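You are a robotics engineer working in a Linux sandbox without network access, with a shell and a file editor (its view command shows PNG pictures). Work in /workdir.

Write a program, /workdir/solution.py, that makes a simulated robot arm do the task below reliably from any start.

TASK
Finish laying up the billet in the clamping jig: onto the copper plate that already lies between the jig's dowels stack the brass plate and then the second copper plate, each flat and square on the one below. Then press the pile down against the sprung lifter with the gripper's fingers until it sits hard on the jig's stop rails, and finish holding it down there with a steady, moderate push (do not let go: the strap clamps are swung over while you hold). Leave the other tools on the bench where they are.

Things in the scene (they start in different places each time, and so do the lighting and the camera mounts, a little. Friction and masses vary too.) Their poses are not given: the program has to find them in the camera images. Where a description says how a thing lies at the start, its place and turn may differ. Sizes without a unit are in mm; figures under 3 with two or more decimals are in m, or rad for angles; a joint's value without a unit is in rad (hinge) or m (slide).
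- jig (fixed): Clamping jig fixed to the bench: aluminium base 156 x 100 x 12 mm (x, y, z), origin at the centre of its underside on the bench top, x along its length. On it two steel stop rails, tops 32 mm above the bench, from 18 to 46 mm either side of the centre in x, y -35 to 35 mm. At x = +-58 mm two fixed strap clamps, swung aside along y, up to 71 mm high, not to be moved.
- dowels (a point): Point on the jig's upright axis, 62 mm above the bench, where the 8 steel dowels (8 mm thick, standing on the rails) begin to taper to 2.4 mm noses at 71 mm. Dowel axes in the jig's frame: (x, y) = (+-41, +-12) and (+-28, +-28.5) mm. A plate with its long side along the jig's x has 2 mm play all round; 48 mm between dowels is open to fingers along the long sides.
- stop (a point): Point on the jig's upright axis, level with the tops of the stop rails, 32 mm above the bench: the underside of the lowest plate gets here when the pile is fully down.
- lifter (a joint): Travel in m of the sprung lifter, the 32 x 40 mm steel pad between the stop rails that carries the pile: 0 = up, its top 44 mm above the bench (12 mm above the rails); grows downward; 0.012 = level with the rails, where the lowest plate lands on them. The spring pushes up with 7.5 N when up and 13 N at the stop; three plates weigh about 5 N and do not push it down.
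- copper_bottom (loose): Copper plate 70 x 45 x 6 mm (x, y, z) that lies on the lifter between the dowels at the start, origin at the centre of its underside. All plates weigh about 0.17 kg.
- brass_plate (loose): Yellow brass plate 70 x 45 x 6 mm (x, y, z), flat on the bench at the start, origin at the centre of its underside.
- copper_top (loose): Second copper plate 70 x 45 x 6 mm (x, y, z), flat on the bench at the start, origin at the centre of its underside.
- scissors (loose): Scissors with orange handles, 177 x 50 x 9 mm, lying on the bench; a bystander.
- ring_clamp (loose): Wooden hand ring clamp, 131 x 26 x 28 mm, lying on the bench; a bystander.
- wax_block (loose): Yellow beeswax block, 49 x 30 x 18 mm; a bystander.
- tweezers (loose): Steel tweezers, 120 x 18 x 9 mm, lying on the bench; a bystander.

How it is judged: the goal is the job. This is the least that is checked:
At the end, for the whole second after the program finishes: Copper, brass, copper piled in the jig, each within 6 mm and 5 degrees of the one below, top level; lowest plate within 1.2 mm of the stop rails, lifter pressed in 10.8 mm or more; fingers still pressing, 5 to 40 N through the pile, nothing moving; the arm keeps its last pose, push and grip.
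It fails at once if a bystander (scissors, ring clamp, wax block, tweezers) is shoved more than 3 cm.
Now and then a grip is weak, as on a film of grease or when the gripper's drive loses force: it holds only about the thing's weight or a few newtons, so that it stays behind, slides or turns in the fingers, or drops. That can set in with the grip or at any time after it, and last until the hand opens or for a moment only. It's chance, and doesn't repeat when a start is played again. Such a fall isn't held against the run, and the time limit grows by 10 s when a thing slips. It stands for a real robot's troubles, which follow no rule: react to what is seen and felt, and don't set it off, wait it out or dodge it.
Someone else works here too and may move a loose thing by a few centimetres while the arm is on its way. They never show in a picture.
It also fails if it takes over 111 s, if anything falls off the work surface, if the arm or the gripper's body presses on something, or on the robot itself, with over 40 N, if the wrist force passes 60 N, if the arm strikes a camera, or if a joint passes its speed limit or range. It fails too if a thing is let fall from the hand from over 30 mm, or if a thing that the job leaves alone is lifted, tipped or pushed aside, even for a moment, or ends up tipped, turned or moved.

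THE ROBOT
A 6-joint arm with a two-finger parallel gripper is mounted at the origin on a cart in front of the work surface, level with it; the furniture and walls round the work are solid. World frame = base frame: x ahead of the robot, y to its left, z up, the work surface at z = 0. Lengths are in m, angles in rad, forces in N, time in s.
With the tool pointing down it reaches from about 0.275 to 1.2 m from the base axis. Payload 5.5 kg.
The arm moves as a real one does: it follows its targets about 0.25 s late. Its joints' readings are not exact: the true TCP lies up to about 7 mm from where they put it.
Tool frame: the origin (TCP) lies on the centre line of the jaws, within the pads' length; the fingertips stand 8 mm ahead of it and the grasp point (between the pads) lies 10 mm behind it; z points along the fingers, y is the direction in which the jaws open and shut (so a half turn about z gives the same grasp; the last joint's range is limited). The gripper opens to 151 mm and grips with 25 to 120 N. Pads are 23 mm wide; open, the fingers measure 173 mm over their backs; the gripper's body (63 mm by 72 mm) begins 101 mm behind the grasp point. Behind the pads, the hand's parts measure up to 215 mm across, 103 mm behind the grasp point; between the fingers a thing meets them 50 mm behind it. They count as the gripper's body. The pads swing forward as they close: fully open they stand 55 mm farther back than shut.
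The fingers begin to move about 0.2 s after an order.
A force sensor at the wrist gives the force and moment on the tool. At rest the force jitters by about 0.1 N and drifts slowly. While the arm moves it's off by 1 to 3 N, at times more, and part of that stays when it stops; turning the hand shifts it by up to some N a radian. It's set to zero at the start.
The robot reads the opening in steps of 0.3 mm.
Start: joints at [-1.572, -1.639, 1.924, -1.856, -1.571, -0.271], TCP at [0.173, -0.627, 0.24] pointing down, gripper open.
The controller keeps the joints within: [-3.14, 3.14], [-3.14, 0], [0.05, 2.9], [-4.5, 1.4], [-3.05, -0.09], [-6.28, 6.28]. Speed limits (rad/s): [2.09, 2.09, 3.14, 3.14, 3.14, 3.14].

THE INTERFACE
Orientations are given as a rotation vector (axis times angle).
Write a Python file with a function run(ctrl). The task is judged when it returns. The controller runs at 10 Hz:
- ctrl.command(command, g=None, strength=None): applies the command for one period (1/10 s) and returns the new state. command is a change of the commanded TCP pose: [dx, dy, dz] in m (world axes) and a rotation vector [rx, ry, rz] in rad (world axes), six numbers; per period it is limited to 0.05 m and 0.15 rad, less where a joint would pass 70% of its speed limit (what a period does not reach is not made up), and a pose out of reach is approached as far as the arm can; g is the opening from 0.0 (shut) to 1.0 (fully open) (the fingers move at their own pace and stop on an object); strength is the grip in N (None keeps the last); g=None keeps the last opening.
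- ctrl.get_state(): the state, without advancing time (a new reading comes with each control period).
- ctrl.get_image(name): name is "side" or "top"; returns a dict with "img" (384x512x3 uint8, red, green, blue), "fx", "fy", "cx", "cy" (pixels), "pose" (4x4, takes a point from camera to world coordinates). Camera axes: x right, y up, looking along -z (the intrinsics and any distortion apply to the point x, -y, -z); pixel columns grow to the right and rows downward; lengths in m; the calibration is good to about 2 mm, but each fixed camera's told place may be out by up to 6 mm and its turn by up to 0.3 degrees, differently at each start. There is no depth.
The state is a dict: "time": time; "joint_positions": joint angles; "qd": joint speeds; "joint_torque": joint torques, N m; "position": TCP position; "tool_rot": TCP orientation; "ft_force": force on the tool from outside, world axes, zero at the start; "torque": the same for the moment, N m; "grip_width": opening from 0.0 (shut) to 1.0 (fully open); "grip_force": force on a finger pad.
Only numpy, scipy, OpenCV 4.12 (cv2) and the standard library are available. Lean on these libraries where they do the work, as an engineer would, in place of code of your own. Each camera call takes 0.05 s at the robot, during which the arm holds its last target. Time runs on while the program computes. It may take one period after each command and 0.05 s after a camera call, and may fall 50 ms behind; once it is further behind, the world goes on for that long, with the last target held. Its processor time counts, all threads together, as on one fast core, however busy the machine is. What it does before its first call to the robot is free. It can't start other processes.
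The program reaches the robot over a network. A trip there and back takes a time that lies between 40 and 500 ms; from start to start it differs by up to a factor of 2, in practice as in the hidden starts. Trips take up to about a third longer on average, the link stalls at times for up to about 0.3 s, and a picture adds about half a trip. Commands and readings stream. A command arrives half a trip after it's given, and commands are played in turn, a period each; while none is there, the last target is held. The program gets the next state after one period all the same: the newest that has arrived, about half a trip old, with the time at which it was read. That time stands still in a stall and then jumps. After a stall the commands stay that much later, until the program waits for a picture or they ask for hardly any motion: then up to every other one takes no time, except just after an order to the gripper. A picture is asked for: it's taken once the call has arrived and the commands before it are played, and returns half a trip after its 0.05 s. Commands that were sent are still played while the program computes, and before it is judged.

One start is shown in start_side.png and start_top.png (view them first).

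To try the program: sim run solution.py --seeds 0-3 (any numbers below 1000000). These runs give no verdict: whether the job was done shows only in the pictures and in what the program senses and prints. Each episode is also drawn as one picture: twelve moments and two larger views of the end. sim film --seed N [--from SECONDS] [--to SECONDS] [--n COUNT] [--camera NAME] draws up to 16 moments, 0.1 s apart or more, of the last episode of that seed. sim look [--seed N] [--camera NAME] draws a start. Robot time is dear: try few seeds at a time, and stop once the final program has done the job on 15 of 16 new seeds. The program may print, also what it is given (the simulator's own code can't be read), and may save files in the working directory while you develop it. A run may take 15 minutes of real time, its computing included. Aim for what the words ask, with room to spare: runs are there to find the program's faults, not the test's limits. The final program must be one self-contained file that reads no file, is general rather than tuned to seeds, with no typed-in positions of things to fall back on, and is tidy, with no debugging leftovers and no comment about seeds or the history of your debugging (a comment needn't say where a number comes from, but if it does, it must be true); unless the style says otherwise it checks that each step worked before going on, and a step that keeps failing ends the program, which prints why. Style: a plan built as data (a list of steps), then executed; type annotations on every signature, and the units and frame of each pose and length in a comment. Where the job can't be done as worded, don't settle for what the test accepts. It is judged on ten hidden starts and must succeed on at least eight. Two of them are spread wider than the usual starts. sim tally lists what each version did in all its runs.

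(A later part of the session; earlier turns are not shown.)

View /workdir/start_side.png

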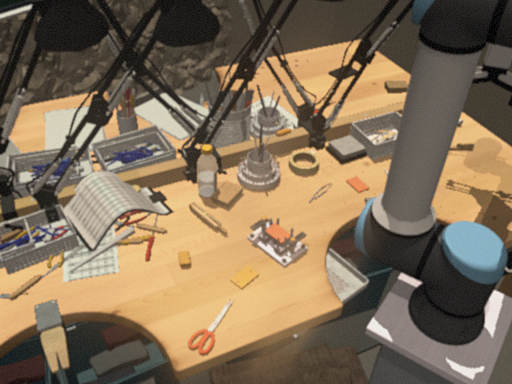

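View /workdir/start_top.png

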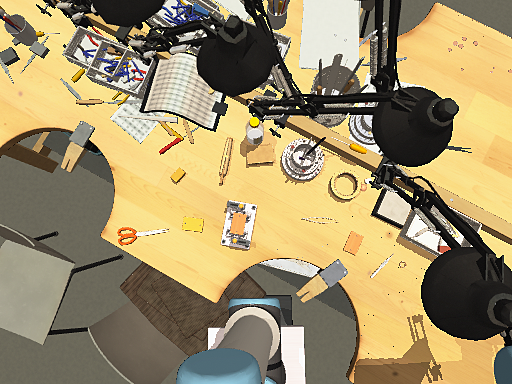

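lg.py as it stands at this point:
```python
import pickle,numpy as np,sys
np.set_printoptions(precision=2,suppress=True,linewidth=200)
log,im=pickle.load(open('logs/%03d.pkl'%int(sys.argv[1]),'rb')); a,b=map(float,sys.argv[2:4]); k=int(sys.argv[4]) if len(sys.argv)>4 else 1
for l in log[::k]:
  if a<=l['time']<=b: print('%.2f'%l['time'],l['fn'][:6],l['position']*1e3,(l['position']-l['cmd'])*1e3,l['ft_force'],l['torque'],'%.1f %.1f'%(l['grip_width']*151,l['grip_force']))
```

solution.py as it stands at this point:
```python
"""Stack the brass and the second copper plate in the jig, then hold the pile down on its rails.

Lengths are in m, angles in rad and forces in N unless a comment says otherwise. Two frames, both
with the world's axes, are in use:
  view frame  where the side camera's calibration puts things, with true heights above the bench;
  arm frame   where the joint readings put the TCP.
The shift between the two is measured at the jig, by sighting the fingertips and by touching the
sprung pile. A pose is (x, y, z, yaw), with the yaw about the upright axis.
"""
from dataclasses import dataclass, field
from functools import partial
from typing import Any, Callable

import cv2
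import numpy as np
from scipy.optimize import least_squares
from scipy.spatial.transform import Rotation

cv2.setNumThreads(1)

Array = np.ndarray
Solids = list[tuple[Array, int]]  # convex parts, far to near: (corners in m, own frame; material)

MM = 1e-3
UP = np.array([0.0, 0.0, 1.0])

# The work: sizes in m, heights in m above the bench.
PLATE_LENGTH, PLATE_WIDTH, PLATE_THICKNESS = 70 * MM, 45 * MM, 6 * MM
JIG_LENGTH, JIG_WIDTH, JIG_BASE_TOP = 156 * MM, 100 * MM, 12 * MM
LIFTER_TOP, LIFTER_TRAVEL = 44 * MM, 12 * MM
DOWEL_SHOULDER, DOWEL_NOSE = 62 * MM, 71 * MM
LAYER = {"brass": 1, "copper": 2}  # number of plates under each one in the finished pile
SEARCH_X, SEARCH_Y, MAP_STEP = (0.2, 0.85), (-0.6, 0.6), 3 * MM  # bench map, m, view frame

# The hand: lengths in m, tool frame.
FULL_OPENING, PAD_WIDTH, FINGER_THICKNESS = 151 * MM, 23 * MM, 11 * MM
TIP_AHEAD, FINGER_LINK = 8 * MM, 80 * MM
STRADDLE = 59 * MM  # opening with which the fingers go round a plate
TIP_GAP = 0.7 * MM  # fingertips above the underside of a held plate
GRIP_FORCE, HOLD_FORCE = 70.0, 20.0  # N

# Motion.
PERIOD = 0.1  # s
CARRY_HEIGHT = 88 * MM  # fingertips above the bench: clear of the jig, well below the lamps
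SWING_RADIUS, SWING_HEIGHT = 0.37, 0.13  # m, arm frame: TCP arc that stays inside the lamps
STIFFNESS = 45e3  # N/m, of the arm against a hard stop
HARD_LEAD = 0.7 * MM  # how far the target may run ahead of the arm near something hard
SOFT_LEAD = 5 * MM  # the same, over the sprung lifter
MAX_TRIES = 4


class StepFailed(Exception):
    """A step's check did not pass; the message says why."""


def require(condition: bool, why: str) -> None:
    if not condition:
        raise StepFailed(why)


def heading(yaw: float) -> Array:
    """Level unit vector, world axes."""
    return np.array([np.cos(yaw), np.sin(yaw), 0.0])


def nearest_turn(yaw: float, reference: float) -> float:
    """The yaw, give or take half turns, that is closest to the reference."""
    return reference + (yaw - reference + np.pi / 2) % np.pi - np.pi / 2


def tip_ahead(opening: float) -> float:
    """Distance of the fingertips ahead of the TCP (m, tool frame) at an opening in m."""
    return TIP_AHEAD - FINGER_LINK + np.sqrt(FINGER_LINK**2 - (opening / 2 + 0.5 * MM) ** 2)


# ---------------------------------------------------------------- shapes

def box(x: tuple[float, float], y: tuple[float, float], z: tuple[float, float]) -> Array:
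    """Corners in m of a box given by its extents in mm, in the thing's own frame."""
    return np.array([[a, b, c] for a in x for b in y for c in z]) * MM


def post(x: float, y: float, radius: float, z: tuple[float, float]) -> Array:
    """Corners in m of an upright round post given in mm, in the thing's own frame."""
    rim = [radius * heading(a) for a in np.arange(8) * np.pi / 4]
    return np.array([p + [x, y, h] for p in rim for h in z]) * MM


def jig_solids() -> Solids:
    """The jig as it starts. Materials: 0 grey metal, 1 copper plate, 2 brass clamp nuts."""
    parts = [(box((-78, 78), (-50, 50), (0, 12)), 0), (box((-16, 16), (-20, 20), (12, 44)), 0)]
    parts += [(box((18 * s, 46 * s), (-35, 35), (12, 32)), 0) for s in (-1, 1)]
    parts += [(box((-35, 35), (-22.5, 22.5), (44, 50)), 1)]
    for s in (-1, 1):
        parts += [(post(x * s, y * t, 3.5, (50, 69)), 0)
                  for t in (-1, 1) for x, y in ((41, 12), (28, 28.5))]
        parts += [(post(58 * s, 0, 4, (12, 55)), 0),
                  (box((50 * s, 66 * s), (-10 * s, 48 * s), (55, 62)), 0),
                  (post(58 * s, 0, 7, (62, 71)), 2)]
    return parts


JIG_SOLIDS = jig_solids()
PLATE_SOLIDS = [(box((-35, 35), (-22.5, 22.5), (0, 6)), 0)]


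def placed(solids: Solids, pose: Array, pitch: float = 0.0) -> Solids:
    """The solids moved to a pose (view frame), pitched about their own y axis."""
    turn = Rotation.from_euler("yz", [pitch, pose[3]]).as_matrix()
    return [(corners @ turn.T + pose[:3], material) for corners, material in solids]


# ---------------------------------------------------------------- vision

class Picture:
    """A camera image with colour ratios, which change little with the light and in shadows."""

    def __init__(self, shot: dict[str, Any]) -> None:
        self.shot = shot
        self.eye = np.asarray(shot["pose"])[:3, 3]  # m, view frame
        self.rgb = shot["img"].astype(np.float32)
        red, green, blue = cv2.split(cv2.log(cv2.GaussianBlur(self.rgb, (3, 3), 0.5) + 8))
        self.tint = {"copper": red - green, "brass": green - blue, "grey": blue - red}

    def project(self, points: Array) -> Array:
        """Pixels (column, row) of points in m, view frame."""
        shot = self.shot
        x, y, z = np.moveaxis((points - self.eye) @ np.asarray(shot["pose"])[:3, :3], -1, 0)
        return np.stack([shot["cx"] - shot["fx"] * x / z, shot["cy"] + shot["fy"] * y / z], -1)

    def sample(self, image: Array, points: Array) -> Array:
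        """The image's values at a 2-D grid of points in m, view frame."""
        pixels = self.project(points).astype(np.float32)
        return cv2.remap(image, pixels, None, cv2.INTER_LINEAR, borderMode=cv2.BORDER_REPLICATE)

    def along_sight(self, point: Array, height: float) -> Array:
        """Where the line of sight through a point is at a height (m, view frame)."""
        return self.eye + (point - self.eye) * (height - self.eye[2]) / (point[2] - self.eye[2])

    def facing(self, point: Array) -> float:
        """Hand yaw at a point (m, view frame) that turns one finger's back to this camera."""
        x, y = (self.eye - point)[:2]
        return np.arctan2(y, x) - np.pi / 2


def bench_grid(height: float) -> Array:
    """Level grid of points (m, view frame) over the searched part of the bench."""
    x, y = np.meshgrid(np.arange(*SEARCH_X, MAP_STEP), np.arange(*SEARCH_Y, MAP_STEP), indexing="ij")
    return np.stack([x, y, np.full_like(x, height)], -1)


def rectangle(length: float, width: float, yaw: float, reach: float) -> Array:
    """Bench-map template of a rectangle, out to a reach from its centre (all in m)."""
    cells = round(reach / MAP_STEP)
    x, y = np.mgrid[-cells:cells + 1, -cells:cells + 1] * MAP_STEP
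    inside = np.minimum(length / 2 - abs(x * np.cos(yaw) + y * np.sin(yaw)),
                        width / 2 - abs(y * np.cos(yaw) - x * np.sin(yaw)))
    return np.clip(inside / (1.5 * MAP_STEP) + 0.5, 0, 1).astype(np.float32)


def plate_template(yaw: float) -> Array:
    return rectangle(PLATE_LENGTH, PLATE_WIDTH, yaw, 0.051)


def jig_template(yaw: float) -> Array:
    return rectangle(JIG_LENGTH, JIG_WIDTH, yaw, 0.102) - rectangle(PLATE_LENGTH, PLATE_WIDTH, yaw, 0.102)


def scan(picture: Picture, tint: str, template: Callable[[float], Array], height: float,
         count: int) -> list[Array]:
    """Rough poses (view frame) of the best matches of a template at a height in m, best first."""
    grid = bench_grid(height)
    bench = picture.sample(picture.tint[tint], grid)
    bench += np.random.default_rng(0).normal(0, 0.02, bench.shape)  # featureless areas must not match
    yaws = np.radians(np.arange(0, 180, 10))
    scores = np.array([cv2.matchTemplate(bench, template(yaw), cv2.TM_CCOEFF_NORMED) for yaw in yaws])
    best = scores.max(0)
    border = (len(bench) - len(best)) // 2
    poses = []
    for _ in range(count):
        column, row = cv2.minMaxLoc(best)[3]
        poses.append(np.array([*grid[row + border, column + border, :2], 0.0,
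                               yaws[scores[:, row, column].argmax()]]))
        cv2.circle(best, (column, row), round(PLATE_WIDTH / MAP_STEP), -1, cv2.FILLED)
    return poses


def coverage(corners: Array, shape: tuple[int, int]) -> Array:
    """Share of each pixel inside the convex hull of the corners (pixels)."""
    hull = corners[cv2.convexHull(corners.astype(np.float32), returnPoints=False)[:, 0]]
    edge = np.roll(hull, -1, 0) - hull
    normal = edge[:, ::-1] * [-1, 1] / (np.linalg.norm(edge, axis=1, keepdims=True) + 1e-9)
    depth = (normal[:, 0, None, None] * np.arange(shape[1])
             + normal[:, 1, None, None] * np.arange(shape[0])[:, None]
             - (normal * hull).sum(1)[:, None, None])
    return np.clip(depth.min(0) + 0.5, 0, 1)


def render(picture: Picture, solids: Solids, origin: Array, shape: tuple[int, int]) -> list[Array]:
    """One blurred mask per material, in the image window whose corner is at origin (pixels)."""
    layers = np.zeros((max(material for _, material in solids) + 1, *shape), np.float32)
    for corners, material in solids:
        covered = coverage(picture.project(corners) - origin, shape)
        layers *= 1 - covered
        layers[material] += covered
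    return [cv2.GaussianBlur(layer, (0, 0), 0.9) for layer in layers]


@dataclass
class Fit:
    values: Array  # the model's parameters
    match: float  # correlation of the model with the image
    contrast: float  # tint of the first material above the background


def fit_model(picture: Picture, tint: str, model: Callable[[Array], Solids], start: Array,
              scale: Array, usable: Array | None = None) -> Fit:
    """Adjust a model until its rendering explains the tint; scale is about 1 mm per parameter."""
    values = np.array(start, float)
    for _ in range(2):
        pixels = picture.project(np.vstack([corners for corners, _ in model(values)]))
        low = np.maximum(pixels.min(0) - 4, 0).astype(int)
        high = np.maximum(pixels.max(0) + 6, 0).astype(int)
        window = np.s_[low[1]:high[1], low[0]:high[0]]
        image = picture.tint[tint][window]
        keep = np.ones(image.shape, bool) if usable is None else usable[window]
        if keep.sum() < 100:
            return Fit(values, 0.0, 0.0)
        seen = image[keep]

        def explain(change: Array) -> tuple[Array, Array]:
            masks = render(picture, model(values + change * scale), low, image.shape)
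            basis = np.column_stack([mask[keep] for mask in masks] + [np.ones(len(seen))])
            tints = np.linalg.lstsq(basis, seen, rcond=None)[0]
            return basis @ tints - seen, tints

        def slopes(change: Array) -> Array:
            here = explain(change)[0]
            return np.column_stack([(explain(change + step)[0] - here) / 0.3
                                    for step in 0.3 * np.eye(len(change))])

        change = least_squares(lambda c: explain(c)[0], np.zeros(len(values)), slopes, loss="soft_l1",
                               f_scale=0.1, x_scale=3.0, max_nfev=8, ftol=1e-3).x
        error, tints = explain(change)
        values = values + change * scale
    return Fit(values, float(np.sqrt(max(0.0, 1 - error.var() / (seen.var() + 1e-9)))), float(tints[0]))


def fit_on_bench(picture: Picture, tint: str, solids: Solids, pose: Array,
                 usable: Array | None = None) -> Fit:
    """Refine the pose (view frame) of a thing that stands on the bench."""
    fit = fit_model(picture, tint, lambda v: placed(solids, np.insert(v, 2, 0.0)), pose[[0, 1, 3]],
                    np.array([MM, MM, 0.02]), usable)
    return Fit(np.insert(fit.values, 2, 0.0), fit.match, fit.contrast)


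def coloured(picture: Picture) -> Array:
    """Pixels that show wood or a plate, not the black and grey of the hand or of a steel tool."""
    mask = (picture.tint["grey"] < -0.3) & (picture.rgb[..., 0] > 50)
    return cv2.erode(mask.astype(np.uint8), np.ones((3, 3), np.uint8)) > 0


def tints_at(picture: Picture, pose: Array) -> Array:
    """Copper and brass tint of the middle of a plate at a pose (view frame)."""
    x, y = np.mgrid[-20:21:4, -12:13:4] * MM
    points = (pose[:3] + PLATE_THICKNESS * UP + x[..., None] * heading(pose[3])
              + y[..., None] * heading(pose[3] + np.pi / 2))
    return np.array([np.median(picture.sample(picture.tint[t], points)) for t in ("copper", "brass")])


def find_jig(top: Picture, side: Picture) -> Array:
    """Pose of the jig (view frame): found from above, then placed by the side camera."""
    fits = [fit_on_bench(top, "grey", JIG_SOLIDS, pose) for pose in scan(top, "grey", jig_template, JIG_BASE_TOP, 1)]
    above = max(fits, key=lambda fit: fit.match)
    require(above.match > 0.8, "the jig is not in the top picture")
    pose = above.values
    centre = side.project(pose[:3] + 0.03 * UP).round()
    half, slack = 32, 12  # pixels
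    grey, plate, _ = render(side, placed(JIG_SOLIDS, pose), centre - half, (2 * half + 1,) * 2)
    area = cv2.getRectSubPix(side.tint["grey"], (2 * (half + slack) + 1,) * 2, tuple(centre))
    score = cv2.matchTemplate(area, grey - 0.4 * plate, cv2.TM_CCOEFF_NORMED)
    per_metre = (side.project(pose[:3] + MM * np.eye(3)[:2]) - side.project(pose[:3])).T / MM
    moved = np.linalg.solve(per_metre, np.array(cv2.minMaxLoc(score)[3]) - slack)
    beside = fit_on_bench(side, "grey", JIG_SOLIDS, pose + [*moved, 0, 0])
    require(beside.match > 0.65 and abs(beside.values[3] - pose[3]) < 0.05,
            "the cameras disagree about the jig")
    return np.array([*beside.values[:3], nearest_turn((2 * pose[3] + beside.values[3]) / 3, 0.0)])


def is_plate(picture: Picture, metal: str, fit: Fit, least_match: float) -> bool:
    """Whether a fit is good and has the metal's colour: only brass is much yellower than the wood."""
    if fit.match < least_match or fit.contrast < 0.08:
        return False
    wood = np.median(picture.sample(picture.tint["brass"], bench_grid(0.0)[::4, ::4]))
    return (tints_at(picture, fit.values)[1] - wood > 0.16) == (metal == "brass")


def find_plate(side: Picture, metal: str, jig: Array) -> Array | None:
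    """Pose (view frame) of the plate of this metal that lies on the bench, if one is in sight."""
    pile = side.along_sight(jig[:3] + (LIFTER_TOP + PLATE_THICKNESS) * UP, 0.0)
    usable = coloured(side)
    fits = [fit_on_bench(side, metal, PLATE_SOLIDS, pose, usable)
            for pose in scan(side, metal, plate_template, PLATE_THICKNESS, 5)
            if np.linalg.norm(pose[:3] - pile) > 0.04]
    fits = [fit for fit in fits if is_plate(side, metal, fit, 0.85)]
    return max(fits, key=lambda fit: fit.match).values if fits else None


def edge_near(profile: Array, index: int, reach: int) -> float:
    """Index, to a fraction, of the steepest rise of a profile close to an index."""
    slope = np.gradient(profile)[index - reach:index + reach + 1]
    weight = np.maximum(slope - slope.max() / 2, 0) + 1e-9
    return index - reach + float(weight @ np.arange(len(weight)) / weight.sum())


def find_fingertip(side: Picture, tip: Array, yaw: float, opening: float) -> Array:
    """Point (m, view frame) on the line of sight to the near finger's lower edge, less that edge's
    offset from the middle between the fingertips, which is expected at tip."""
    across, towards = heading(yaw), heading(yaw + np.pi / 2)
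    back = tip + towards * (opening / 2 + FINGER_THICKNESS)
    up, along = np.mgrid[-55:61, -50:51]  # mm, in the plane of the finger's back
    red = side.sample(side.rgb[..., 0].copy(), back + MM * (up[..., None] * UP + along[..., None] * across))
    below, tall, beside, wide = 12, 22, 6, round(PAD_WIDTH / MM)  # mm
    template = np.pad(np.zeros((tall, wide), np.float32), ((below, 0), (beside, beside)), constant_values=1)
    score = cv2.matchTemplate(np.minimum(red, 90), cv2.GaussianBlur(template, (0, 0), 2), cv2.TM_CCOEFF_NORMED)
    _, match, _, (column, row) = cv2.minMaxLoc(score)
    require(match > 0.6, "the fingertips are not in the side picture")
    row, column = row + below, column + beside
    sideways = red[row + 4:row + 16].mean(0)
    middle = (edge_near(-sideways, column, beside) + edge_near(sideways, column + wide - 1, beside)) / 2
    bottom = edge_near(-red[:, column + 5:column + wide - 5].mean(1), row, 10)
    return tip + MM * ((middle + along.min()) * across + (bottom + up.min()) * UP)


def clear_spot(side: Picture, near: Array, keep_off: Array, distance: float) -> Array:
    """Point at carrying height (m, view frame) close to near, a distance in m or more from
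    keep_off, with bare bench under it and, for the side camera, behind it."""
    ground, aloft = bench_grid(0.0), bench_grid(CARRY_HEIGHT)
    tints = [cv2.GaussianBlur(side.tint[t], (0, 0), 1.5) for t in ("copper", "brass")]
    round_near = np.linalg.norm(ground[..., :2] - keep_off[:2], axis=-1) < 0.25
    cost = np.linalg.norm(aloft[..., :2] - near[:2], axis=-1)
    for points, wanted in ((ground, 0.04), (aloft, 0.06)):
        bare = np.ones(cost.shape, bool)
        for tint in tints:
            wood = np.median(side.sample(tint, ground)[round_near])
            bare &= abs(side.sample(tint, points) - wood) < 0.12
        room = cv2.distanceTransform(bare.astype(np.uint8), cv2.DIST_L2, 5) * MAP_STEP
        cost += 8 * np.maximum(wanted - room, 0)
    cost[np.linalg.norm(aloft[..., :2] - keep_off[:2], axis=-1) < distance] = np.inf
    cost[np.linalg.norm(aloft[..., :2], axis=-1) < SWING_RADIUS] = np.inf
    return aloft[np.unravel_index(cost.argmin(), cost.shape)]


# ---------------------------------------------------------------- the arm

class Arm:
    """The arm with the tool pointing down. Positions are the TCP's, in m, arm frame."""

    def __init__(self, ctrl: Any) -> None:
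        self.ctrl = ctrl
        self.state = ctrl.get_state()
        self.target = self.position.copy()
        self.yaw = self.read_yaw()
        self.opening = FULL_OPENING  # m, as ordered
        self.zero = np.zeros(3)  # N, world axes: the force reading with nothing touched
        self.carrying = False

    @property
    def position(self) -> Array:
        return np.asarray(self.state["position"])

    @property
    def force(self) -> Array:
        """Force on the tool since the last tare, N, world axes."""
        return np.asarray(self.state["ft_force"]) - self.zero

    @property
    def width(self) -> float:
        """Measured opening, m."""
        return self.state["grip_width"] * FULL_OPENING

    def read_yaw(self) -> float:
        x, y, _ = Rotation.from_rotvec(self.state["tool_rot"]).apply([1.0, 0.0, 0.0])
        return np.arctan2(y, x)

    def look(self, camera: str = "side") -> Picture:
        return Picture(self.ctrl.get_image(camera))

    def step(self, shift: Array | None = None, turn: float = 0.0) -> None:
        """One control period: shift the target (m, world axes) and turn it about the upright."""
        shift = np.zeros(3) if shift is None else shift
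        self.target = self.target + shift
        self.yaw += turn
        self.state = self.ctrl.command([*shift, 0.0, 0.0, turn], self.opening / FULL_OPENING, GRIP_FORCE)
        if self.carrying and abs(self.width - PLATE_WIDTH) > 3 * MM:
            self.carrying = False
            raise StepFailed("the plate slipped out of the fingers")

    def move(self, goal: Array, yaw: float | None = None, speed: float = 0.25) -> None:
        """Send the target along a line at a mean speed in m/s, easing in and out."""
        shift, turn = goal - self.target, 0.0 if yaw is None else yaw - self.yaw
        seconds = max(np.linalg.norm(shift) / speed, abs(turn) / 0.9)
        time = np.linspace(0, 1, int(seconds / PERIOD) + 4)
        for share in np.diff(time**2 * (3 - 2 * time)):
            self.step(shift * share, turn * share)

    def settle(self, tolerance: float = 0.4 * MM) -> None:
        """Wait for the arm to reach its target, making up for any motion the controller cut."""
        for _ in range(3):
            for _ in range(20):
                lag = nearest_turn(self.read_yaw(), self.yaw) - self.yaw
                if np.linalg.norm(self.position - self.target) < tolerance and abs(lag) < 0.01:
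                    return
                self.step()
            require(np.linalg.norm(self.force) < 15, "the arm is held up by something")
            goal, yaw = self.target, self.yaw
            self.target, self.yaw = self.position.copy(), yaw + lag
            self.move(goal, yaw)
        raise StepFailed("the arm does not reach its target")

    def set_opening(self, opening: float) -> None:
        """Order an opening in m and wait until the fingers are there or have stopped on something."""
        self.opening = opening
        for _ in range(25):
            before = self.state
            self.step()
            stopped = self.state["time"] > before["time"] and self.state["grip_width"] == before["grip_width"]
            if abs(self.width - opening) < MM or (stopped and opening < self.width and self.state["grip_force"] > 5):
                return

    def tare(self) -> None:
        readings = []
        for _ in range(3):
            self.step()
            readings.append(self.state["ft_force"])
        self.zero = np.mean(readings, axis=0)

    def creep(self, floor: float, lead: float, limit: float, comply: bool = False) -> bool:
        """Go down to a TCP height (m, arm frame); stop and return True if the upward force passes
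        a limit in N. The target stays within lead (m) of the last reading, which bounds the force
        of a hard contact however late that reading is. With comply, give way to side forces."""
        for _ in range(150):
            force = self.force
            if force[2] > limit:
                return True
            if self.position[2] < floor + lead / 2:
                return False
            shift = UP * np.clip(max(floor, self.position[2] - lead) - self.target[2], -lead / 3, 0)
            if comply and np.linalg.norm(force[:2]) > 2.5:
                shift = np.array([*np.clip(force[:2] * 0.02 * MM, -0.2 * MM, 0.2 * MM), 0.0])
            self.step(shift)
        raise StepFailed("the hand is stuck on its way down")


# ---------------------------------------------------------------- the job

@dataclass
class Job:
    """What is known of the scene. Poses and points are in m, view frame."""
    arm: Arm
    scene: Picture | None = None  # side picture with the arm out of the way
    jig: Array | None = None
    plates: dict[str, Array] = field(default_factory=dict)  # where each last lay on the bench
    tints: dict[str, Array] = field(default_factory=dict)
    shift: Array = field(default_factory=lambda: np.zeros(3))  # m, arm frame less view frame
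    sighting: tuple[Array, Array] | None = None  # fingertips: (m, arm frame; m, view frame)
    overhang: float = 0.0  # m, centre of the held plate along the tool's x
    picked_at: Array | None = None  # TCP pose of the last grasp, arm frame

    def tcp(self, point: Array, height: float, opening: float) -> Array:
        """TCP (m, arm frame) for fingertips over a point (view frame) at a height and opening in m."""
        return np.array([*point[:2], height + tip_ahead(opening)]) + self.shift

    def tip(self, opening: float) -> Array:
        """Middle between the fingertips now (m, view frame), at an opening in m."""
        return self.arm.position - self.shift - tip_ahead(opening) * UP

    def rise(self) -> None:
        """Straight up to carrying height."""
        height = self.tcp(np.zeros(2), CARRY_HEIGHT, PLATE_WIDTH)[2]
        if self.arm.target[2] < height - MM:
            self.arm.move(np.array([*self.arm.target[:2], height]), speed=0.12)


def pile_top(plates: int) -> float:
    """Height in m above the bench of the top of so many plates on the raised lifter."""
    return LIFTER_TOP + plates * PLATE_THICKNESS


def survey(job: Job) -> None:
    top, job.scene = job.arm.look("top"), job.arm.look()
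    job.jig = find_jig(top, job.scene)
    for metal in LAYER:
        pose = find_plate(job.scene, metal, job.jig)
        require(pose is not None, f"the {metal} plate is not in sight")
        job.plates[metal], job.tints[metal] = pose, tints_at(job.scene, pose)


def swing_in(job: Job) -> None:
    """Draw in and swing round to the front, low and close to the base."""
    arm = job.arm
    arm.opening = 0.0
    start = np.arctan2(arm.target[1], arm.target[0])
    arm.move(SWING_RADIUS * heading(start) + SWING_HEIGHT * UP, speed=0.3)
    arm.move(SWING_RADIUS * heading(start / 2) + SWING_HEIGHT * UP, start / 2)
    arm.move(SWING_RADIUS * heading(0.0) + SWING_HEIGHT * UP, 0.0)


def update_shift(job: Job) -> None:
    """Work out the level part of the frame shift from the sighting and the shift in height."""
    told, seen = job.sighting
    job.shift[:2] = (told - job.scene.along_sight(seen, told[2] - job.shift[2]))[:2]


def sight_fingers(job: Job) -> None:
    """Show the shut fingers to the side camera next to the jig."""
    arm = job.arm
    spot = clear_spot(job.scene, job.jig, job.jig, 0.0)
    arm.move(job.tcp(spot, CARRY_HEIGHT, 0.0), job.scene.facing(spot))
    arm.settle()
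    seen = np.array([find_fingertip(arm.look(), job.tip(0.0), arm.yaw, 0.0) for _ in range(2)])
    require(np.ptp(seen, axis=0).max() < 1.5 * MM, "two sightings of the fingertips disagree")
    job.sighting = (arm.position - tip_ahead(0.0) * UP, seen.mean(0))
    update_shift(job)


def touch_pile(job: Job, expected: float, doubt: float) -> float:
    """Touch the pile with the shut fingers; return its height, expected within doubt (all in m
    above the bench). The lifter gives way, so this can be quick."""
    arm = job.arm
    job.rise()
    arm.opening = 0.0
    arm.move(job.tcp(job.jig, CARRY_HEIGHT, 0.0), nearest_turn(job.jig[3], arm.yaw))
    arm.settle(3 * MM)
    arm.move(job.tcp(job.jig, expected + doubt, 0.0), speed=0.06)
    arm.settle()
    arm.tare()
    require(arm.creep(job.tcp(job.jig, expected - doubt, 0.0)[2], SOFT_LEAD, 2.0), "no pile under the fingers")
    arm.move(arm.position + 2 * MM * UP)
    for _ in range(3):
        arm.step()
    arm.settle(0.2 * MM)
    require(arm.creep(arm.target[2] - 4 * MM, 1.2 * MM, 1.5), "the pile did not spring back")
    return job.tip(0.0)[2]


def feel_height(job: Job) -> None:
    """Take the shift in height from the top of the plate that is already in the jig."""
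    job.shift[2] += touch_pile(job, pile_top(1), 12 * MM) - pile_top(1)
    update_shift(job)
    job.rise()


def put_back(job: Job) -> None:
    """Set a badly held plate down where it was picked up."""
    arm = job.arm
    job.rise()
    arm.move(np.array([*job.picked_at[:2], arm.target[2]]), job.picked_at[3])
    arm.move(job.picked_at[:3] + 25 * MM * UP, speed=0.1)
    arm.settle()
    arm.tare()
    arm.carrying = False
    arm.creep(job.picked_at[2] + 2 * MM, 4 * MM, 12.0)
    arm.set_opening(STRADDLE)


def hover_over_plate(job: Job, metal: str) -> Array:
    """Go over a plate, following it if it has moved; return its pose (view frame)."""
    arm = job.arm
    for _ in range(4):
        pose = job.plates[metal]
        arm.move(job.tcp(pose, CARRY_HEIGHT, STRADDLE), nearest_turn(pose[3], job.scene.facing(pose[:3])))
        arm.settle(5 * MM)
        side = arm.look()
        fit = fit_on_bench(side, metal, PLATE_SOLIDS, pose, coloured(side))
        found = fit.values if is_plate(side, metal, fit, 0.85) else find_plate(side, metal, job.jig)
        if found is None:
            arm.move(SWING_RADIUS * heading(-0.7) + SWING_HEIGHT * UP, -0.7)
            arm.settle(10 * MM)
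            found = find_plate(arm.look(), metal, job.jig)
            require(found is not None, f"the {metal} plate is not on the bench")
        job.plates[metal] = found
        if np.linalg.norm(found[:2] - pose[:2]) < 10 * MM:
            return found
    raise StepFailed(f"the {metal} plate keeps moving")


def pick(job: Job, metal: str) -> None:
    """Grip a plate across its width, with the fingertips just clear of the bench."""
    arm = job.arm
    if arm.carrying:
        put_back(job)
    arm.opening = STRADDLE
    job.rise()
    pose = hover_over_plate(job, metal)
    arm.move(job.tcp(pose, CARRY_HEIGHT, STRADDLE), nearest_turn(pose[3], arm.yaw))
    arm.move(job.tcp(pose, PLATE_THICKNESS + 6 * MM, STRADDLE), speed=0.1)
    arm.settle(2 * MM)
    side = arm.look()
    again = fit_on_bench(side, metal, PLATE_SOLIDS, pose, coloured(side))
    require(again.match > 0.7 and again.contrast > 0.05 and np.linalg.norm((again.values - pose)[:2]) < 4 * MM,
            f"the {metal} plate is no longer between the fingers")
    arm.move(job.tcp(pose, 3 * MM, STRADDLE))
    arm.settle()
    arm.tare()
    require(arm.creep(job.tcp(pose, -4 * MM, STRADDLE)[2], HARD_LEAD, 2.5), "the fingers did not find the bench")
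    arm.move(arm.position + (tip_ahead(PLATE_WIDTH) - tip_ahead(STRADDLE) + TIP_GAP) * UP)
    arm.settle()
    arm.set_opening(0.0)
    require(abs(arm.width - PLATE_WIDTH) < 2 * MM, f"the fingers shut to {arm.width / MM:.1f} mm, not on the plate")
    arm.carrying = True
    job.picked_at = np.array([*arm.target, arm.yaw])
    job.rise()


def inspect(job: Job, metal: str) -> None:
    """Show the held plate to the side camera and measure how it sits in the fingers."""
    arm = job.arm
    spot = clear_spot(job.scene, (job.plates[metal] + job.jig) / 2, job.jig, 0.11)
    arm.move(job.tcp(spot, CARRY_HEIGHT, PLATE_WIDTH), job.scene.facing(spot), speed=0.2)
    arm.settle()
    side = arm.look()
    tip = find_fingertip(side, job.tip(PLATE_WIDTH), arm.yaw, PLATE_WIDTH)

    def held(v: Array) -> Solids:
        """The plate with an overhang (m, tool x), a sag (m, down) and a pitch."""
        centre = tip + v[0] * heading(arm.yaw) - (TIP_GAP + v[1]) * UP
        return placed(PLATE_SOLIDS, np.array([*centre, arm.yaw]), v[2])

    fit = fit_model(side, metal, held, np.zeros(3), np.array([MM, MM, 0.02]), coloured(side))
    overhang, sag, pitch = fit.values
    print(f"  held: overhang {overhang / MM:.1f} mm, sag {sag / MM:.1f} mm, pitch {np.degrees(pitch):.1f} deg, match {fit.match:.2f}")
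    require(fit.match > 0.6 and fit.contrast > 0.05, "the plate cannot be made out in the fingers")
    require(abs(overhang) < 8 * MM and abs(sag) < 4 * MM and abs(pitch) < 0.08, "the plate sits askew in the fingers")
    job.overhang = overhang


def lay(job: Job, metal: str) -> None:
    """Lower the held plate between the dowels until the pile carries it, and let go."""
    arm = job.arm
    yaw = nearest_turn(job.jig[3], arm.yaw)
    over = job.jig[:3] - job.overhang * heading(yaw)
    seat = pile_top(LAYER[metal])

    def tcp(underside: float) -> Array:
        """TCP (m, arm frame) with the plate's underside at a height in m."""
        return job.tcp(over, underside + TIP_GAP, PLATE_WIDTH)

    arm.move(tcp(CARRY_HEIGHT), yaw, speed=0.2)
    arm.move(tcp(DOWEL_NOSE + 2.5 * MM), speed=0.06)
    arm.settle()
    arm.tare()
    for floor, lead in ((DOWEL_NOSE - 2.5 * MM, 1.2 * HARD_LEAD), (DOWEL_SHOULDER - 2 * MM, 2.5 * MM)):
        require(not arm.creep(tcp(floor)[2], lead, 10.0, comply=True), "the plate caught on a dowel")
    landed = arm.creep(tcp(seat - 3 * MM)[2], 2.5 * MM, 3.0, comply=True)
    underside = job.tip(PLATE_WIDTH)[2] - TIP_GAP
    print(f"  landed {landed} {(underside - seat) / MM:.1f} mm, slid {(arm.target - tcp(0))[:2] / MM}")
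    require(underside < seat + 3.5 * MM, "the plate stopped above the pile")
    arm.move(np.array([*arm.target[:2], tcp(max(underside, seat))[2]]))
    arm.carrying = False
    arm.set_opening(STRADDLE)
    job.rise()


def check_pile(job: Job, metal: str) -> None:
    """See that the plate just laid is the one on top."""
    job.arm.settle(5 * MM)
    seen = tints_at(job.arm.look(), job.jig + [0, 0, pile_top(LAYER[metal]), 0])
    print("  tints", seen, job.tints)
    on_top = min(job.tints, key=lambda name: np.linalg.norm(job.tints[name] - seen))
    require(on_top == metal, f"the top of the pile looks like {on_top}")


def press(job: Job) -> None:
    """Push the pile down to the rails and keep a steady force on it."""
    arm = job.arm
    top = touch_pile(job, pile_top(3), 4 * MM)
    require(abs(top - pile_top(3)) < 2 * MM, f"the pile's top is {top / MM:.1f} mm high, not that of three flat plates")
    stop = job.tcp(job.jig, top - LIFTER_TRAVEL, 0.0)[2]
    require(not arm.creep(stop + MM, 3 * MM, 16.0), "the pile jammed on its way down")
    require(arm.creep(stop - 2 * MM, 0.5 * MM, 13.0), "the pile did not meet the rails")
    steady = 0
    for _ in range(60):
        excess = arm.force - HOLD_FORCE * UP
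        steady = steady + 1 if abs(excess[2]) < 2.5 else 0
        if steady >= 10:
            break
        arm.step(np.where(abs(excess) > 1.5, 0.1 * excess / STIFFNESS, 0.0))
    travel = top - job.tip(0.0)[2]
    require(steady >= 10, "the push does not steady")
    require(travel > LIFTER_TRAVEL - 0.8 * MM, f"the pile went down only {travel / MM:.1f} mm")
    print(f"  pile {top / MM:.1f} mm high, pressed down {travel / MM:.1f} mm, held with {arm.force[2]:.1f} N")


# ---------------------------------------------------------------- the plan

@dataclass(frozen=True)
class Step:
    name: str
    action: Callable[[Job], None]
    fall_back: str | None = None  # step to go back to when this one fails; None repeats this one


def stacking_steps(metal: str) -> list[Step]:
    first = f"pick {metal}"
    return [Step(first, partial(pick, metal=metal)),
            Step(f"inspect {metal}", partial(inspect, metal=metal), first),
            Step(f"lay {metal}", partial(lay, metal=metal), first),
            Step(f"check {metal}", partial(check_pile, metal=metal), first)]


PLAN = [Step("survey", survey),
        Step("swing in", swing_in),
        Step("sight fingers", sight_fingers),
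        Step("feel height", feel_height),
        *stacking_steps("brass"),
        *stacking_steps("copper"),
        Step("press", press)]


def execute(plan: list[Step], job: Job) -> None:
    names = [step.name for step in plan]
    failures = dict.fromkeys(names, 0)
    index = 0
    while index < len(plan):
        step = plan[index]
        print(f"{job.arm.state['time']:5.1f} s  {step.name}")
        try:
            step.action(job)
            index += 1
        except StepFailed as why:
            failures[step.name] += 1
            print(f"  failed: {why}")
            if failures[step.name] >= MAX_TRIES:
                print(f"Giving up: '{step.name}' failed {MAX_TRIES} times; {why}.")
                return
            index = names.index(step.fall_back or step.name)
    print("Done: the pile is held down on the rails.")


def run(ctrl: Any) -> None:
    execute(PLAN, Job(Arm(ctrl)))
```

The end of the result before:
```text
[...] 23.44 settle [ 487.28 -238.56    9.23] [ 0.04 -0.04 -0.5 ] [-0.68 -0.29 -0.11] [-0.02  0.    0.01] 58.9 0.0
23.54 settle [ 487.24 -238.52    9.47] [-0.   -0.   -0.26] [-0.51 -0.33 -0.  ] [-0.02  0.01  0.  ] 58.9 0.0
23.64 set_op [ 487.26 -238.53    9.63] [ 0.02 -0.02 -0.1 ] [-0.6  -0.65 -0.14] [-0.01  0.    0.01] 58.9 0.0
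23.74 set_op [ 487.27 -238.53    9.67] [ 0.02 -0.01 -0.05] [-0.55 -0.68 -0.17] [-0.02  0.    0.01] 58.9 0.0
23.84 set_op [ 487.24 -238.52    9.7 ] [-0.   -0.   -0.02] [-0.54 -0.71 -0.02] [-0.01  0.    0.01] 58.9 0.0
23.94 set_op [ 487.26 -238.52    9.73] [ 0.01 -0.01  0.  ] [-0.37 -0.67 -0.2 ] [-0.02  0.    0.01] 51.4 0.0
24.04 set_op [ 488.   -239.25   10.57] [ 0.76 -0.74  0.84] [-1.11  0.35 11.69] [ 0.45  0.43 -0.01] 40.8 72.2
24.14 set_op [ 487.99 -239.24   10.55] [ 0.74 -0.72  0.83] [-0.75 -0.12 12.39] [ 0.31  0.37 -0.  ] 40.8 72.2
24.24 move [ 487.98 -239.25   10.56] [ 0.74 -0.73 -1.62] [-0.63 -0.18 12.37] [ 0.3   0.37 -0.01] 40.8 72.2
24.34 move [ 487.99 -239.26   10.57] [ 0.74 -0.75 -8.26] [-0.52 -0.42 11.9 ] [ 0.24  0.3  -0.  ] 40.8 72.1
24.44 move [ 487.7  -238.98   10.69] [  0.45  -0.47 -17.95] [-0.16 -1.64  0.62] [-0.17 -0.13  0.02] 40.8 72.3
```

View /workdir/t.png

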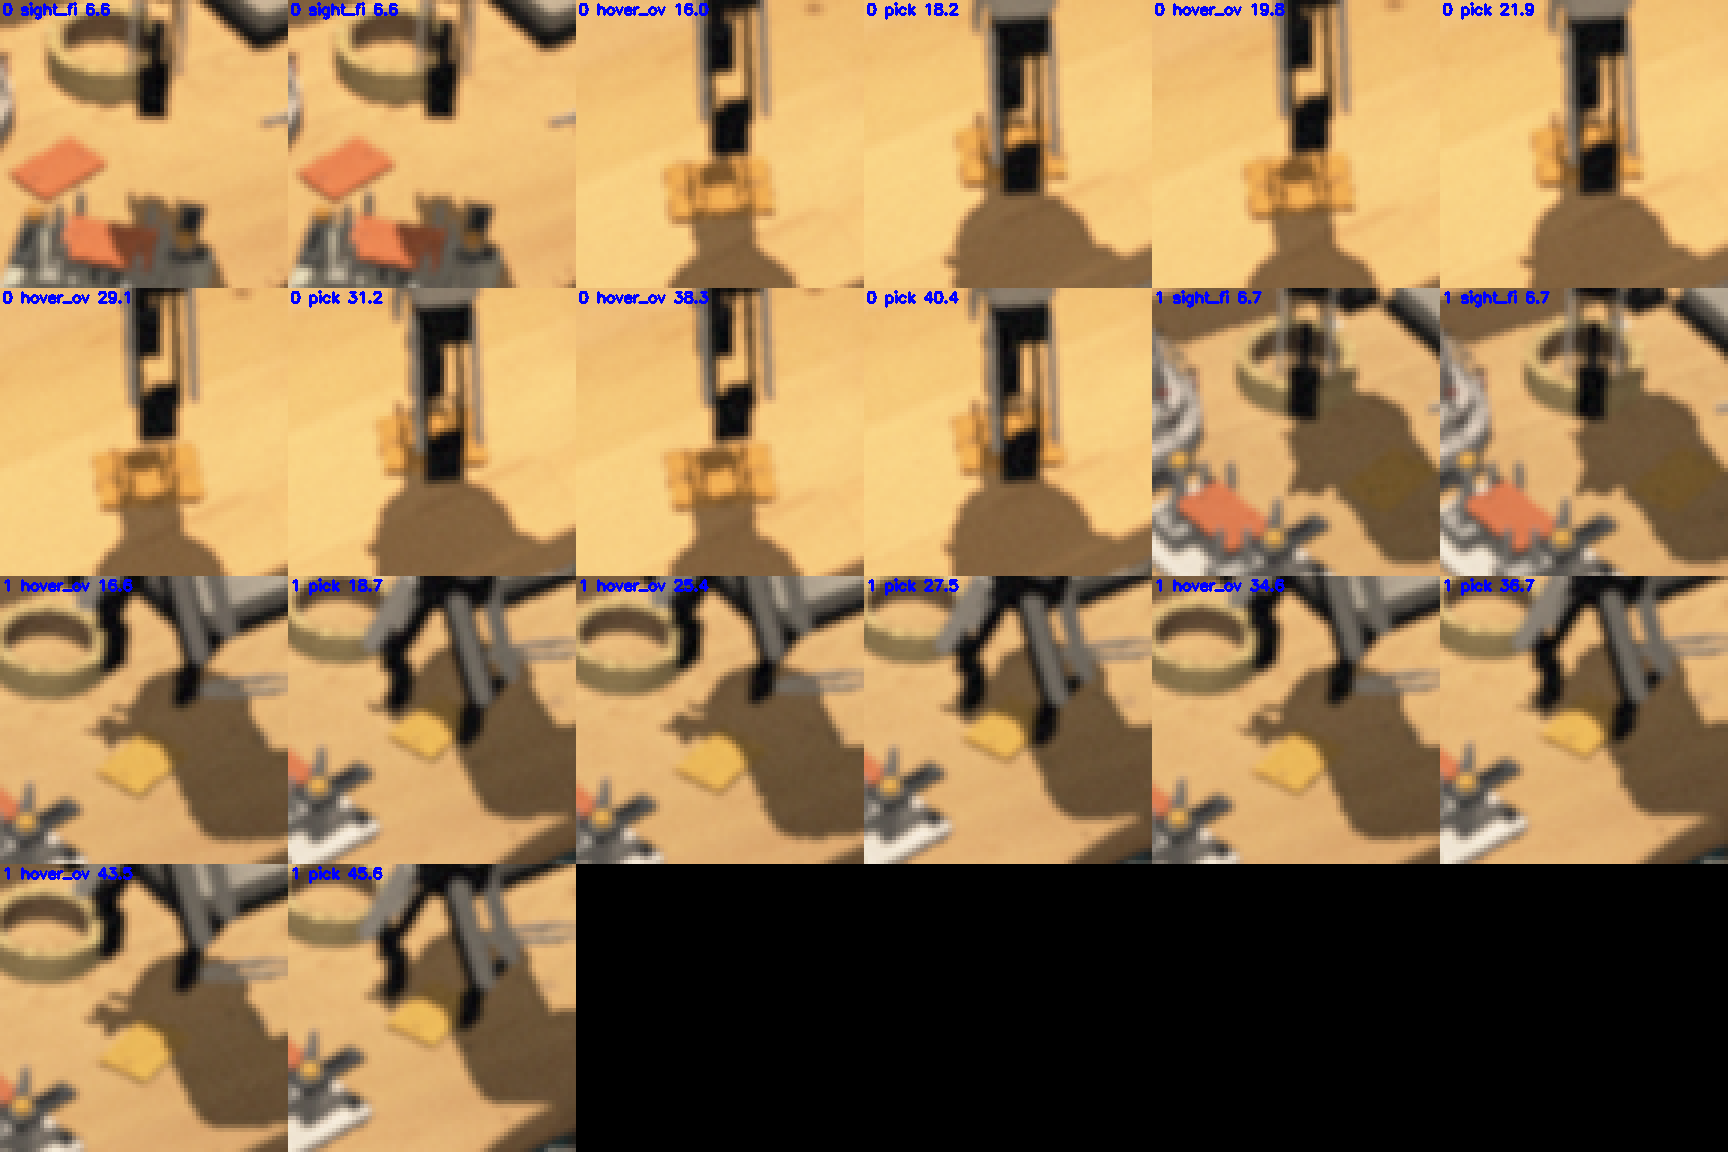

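```bash
cd /workdir; cat > ev.py <<'E'
import pickle,sys,numpy as np,cv2
from solution import *
np.set_printoptions(precision=1,suppress=True,linewidth=200)
t=[]
for k in sys.argv[1:]:
  log,im=pickle.load(open('logs/%03d.pkl'%int(k),'rb'))
  ref=im[2]['plates']
  for m in im[2:]:
    if m['fn'] not in ('hover_over_plate','pick'): continue
    P=Picture(m['shot']); me=m['metal']; pose=m['plates'][me]
    f=fit_on_bench(P,me,PLATE_SOLIDS,pose,coloured(P))
    print(k,m['fn'][:5],me,'%.1f'%m['s']['time'],((f.values-ref[me])*[1e3,1e3,0,57.3]),'%.2f %.2f'%(f.match,f.contrast))
    u,v=P.project(pose[:3]).astype(int); w=np.s_[v-20:v+20,u-20:u+20]
    g=P.tint[me][w]; g=np.clip(128+(g-np.median(g))*300,0,255).astype(np.uint8); g=np.dstack([g]*3); g[...,0][~coloured(P)[w]]=255
    a=cv2.resize(np.hstack([m['shot']['img'][w],g]),None,fx=4,fy=4,interpolation=0); cv2.putText(a,f"{k} {m['s']['time']:.1f}",(2,14),0,.5,(0,0,255),2);t.append(a)
while len(t)%5: t.append(0*t[0])
cv2.imwrite('t.png',np.vstack([np.hstack(t[i:i+5]) for i in range(0,len(t),5)])[...,::-1])
E
python3 ev.py 0 1
```

View /workdir/t.png

```text
0 hover brass 16.0 [ 0.3 -0.1  0.   0.3] 0.96 0.23
0 pick brass 18.2 [2.1 2.1 0.  0.4] 0.67 0.17
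0 hover brass 19.8 [ 0.2 -0.2  0.   0.8] 0.96 0.23
0 pick brass 21.9 [2.1 2.1 0.  0.9] 0.75 0.18
0 hover brass 29.1 [-2.2  2.   0.   1.5] 0.96 0.23
0 pick brass 31.2 [-0.2  4.3  0.   2. ] 0.80 0.20
0 hover brass 38.3 [-4.   4.3  0.   1.5] 0.96 0.23
0 pick brass 40.4 [-2.4  6.3  0.   1.3] 0.80 0.20
1 hover brass 16.6 [0.5 1.5 0.  0.8] 0.96 0.27
1 pick brass 18.7 [-0.6  0.5  0.  -3.2] 0.96 0.27
1 hover brass 25.4 [-1.4  1.5  0.   2.1] 0.96 0.27
1 pick brass 27.5 [-2.4  0.5  0.  -1.8] 0.96 0.27
1 hover brass 34.6 [-3.2  1.3  0.   3.9] 0.96 0.27
1 pick brass 36.7 [-4.4  0.3  0.   0.8] 0.96 0.27
1 hover brass 43.5 [-4.9  1.1  0.   5.2] 0.96 0.27
1 pick brass 45.6 [-5.8  0.2  0.   1.4] 0.96 0.26
```

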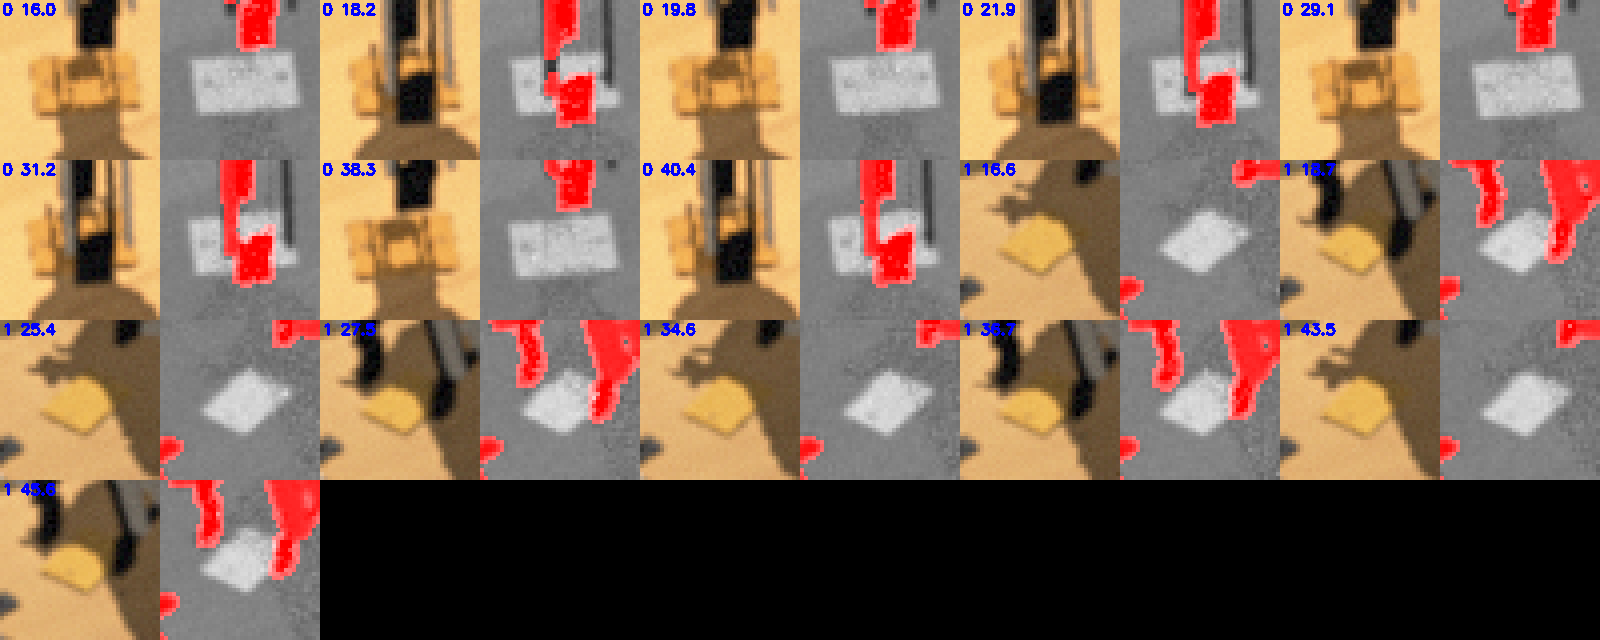

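```bash
cd /workdir; python3 - <<'E'
s=open('solution.py').read()
s=s.replace('''TIP_GAP = 0.7''','''GRIPPED = 42 * MM  # opening read on a plate, which sinks into the pads
TIP_GAP = 0.7''').replace("70.0, 20.0","50.0, 20.0")
s=s.replace("abs(self.width - PLATE_WIDTH) > 3 * MM","self.width < GRIPPED - 3 * MM")
s=s.replace("abs(arm.width - PLATE_WIDTH) < 2 * MM","GRIPPED - 2 * MM < arm.width < PLATE_WIDTH + MM")
for a in ("CARRY_HEIGHT, PLATE_WIDTH","tip_ahead(PLATE_WIDTH","job.tip(PLATE_WIDTH","arm.yaw, PLATE_WIDTH","TIP_GAP, PLATE_WIDTH"):
    s=s.replace(a,a.replace("PLATE_WIDTH","GRIPPED"))
s=s.replace('''    mask = (picture.tint["grey"] < -0.3) & (picture.rgb[..., 0] > 50)
''','''    mask = (picture.tint["grey"] < 0.78 * wood_tint(picture, "grey")) & (picture.rgb[..., 0] > 50)
''').replace('''def coloured(''','''def wood_tint(picture: Picture, tint: str) -> float:
    """The bench's own value of a tint."""
    return float(np.median(picture.sample(picture.tint[tint], bench_grid(0.0)[50:-70:4, 80:-80:4])))


def coloured(''').replace('''    wood = np.median(picture.sample(picture.tint["brass"], bench_grid(0.0)[::4, ::4]))
    return (tints_at(picture, fit.values)[1] - wood > 0.16)''','''    return (tints_at(picture, fit.values)[1] - wood_tint(picture, "brass") > 0.15)''')
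open('solution.py','w').write(s)
E
cat > mk.py <<'E'
import sys
s=open('solution.py').read()
if len(sys.argv)>1:
    k=s.index("    landed = arm.creep")
    s=s[:k]+"    _probe(job,tcp,yaw,metal)\n"+s[k:]+'''
def _probe(job,tcp,yaw,metal):
    arm=job.arm
    if metal!='brass': return
    arm.move(np.array([*arm.target[:2],tcp(.055)[2]])); arm.settle(); arm.tare(); c=arm.target.copy(); out=[]
    for a in (0,np.pi/2):
        r=[]
        for sg in (1,-1):
            d=sg*heading(yaw+a)
            while -arm.force@d<1.5 and (arm.position-c)@d<.006: arm.step(d*max(0,min(.0003,(arm.position-arm.target)@d+.0008)))
            r.append((arm.position-tcp(0))@heading(yaw+a)*1e3); arm.move(c); arm.wait=[arm.step() for _ in range(4)]
        out.append((np.mean(r),r[0]-r[1]))
    print('  TRUTH centre x %.1f (play %.1f) y %.1f (play %.1f)'%(*out[0],*out[1]),'yaw',round(yaw,2))
'''
open('dev.py','w').write(s+open('wrap.py').read())
E
python3 ev.py 0 1 | grep pick; python3 mk.py probe; sim run dev.py --seeds 0-3
```

```text
0 pick brass 18.2 [ 0.2  0.2  0.  -0.4] 0.95 0.22
0 pick brass 21.9 [ 0.3  0.4  0.  -0.5] 0.93 0.21
0 pick brass 31.2 [-2.3  2.3  0.   0.3] 0.94 0.22
0 pick brass 40.4 [-4.1  4.7  0.   0.1] 0.94 0.22
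1 pick brass 18.7 [-0.6  0.4  0.  -3.2] 0.96 0.27
1 pick brass 27.5 [-2.4  0.4  0.  -1.7] 0.96 0.27
1 pick brass 36.7 [-4.4  0.2  0.   0.8] 0.96 0.26
1 pick brass 45.6 [-5.8  0.2  0.   1.4] 0.96 0.26
seed 0: stopped at 121.01 s: out of time (121.01 s, 0.33 s of it while the program computed)
  peaks (forces smoothed over 0.04 s; joint_speed as a share of its limit): {'wrist_N': 17.81, 'joint_speed': 0.44}
  printed:
      0.0 s  survey
      0.0 s  swing in
      4.5 s  sight fingers
      6.6 s  feel height
     14.0 s  pick brass
      failed: the plate slipped out of the fingers
     24.6 s  pick brass
     34.5 s  inspect brass
      held: overhang -3.1 mm, sag 4.3 mm, pitch 0.1 deg, match 0.96
      failed: the plate sits askew in the fingers
     36.6 s  pick brass
     53.5 s  inspect brass
      held: overhang -3.3 mm, sag 3.7 mm, pitch -0.5 deg, match 0.96
     55.6 s  lay brass
      TRUTH centre x 2.6 (play 0.2) y 0.3 (play 0.4) yaw -0.34
      landed True 0.7 mm, slid [ 2.06758488 -0.95177923]
     78.3 s  check brass
      tints [0.26210225 0.6689495 ] {'brass': array([0.24000235, 0.6758108 ], dtype=float32), 'copper': array([0.5469589, 0.3987865], dtype=float32)}
     78.7 s  pick copper
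     90.7 s  inspect copper
      held: overhang 4.4 mm, sag 3.1 mm, pitch -1.5 deg, match 0.98
     92.2 s  lay copper
      landed True 0.6 mm, slid [ 0.86371803 -0.36546574]
    102.8 s  check copper
      tints [0.5333194  0.37192738] {'brass': array([0.24000235, 0.6758108 ], dtype=float32), 'copper': array([0.5469589, 0.3987865], dtype=float32)}
    103.2 s  press
    shift [  8.55346126 -12.45711727   4.55841908] jig [ 0.54311451 -0.07247209  0.         -0.34468085]
    logs/005.pkl
seed 1: ran (83.79 s, 0.36 s of it while the program computed)
  peaks (forces smoothed over 0.04 s; joint_speed as a share of its limit): {'wrist_N': 17.4, 'joint_speed': 0.38}
  printed:
      0.0 s  survey
      0.0 s  swing in
      4.6 s  sight fingers
      6.6 s  feel height
     14.2 s  pick brass
     25.1 s  inspect brass
      held: overhang 0.0 mm, sag 6.2 mm, pitch -0.9 deg, match 0.79
      failed: the plate sits askew in the fingers
     26.8 s  pick brass
     43.5 s  inspect brass
      held: overhang -0.4 mm, sag 5.4 mm, pitch 0.5 deg, match 0.79
      failed: the plate sits askew in the fingers
     45.2 s  pick brass
     62.0 s  inspect brass
      held: overhang 0.4 mm, sag 6.5 mm, pitch -1.9 deg, match 0.78
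      failed: the plate sits askew in the fingers
     63.7 s  pick brass
     80.4 s  inspect brass
      held: overhang 0.7 mm, sag 6.1 mm, pitch -1.9 deg, match 0.79
      failed: the plate sits askew in the fingers
    Giving up: 'inspect brass' failed 4 times; the plate sits askew in the fingers.
    shift [1.78921466 4.52114382 4.26496424] jig [ 0.47981273 -0.07605523  0.          0.31194864]
    logs/002.pkl
seed 2: ran (90.52 s, 0.31 s of it while the program computed)
  peaks (forces smoothed over 0.04 s; joint_speed as a share of its limit): {'wrist_N': 16.65, 'joint_speed': 0.44}; upsets: ['brass_plate was moved 19 mm at 4.1 s']
  printed:
      0.0 s  survey
      0.0 s  swing in
      4.5 s  sight fingers
      6.7 s  feel height
     14.4 s  pick brass
     25.5 s  inspect brass
      held: overhang -1.9 mm, sag 6.7 mm, pitch -0.0 deg, match 0.98
      failed: the plate sits askew in the fingers
     26.9 s  pick brass
      failed: the plate slipped out of the fingers
     42.5 s  pick brass
     52.7 s  inspect brass
      held: overhang -2.5 mm, sag 6.6 mm, pitch -0.2 deg, match 0.98
      failed: the plate sits askew in the fingers
     54.1 s  pick brass
     70.1 s  inspect brass
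      held: overhang -1.7 mm, sag 6.1 mm, pitch -0.2 deg, match 0.98
      failed: the plate sits askew in the fingers
     71.5 s  pick brass
     87.5 s  inspect brass
      held: overhang -1.7 mm, sag 6.3 mm, pitch -0.1 deg, match 0.98
      failed: the plate sits askew in the fingers
    Giving up: 'inspect brass' failed 4 times; the plate sits askew in the fingers.
    shift [-5.04779169 -9.33012028  4.3060494 ] jig [ 0.50158908  0.06342398  0.         -0.28940907]
    logs/004.pkl
seed 3: ran (87.08 s, 0.28 s of it while the program computed)
  peaks (forces smoothed over 0.04 s; joint_speed as a share of its limit): {'wrist_N': 16.35, 'joint_speed': 0.44}; upsets: ['brass_plate was moved 25 mm at 3.8 s']
  printed:
      0.0 s  survey
      0.0 s  swing in
      4.6 s  sight fingers
      6.2 s  feel height
     13.7 s  pick brass
     26.0 s  inspect brass
      held: overhang -3.1 mm, sag 4.5 mm, pitch 1.9 deg, match 0.91
      failed: the plate sits askew in the fingers
     27.9 s  pick brass
     45.1 s  inspect brass
      held: overhang -3.5 mm, sag 4.3 mm, pitch 2.0 deg, match 0.90
      failed: the plate sits askew in the fingers
     47.0 s  pick brass
     64.1 s  inspect brass
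      held: overhang -2.6 mm, sag 4.4 mm, pitch 1.9 deg, match 0.89
      failed: the plate sits askew in the fingers
     66.0 s  pick brass
     83.5 s  inspect brass
      held: overhang -3.6 mm, sag 4.6 mm, pitch 2.2 deg, match 0.91
      failed: the plate sits askew in the fingers
    Giving up: 'inspect brass' failed 4 times; the plate sits askew in the fingers.
    shift [-2.75531416  8.98449681  4.59226393] jig [0.55743628 0.0048393  0.         0.05795108]
    logs/003.pkl
seed 0 drawn, picture: /workdir/pics/film_20_0.png
seed 1 drawn, picture: /workdir/pics/film_20_1.png
seed 2 drawn, picture: /workdir/pics/film_20_2.png
seed 3 drawn, picture: /workdir/pics/film_20_3.png
4 run
```

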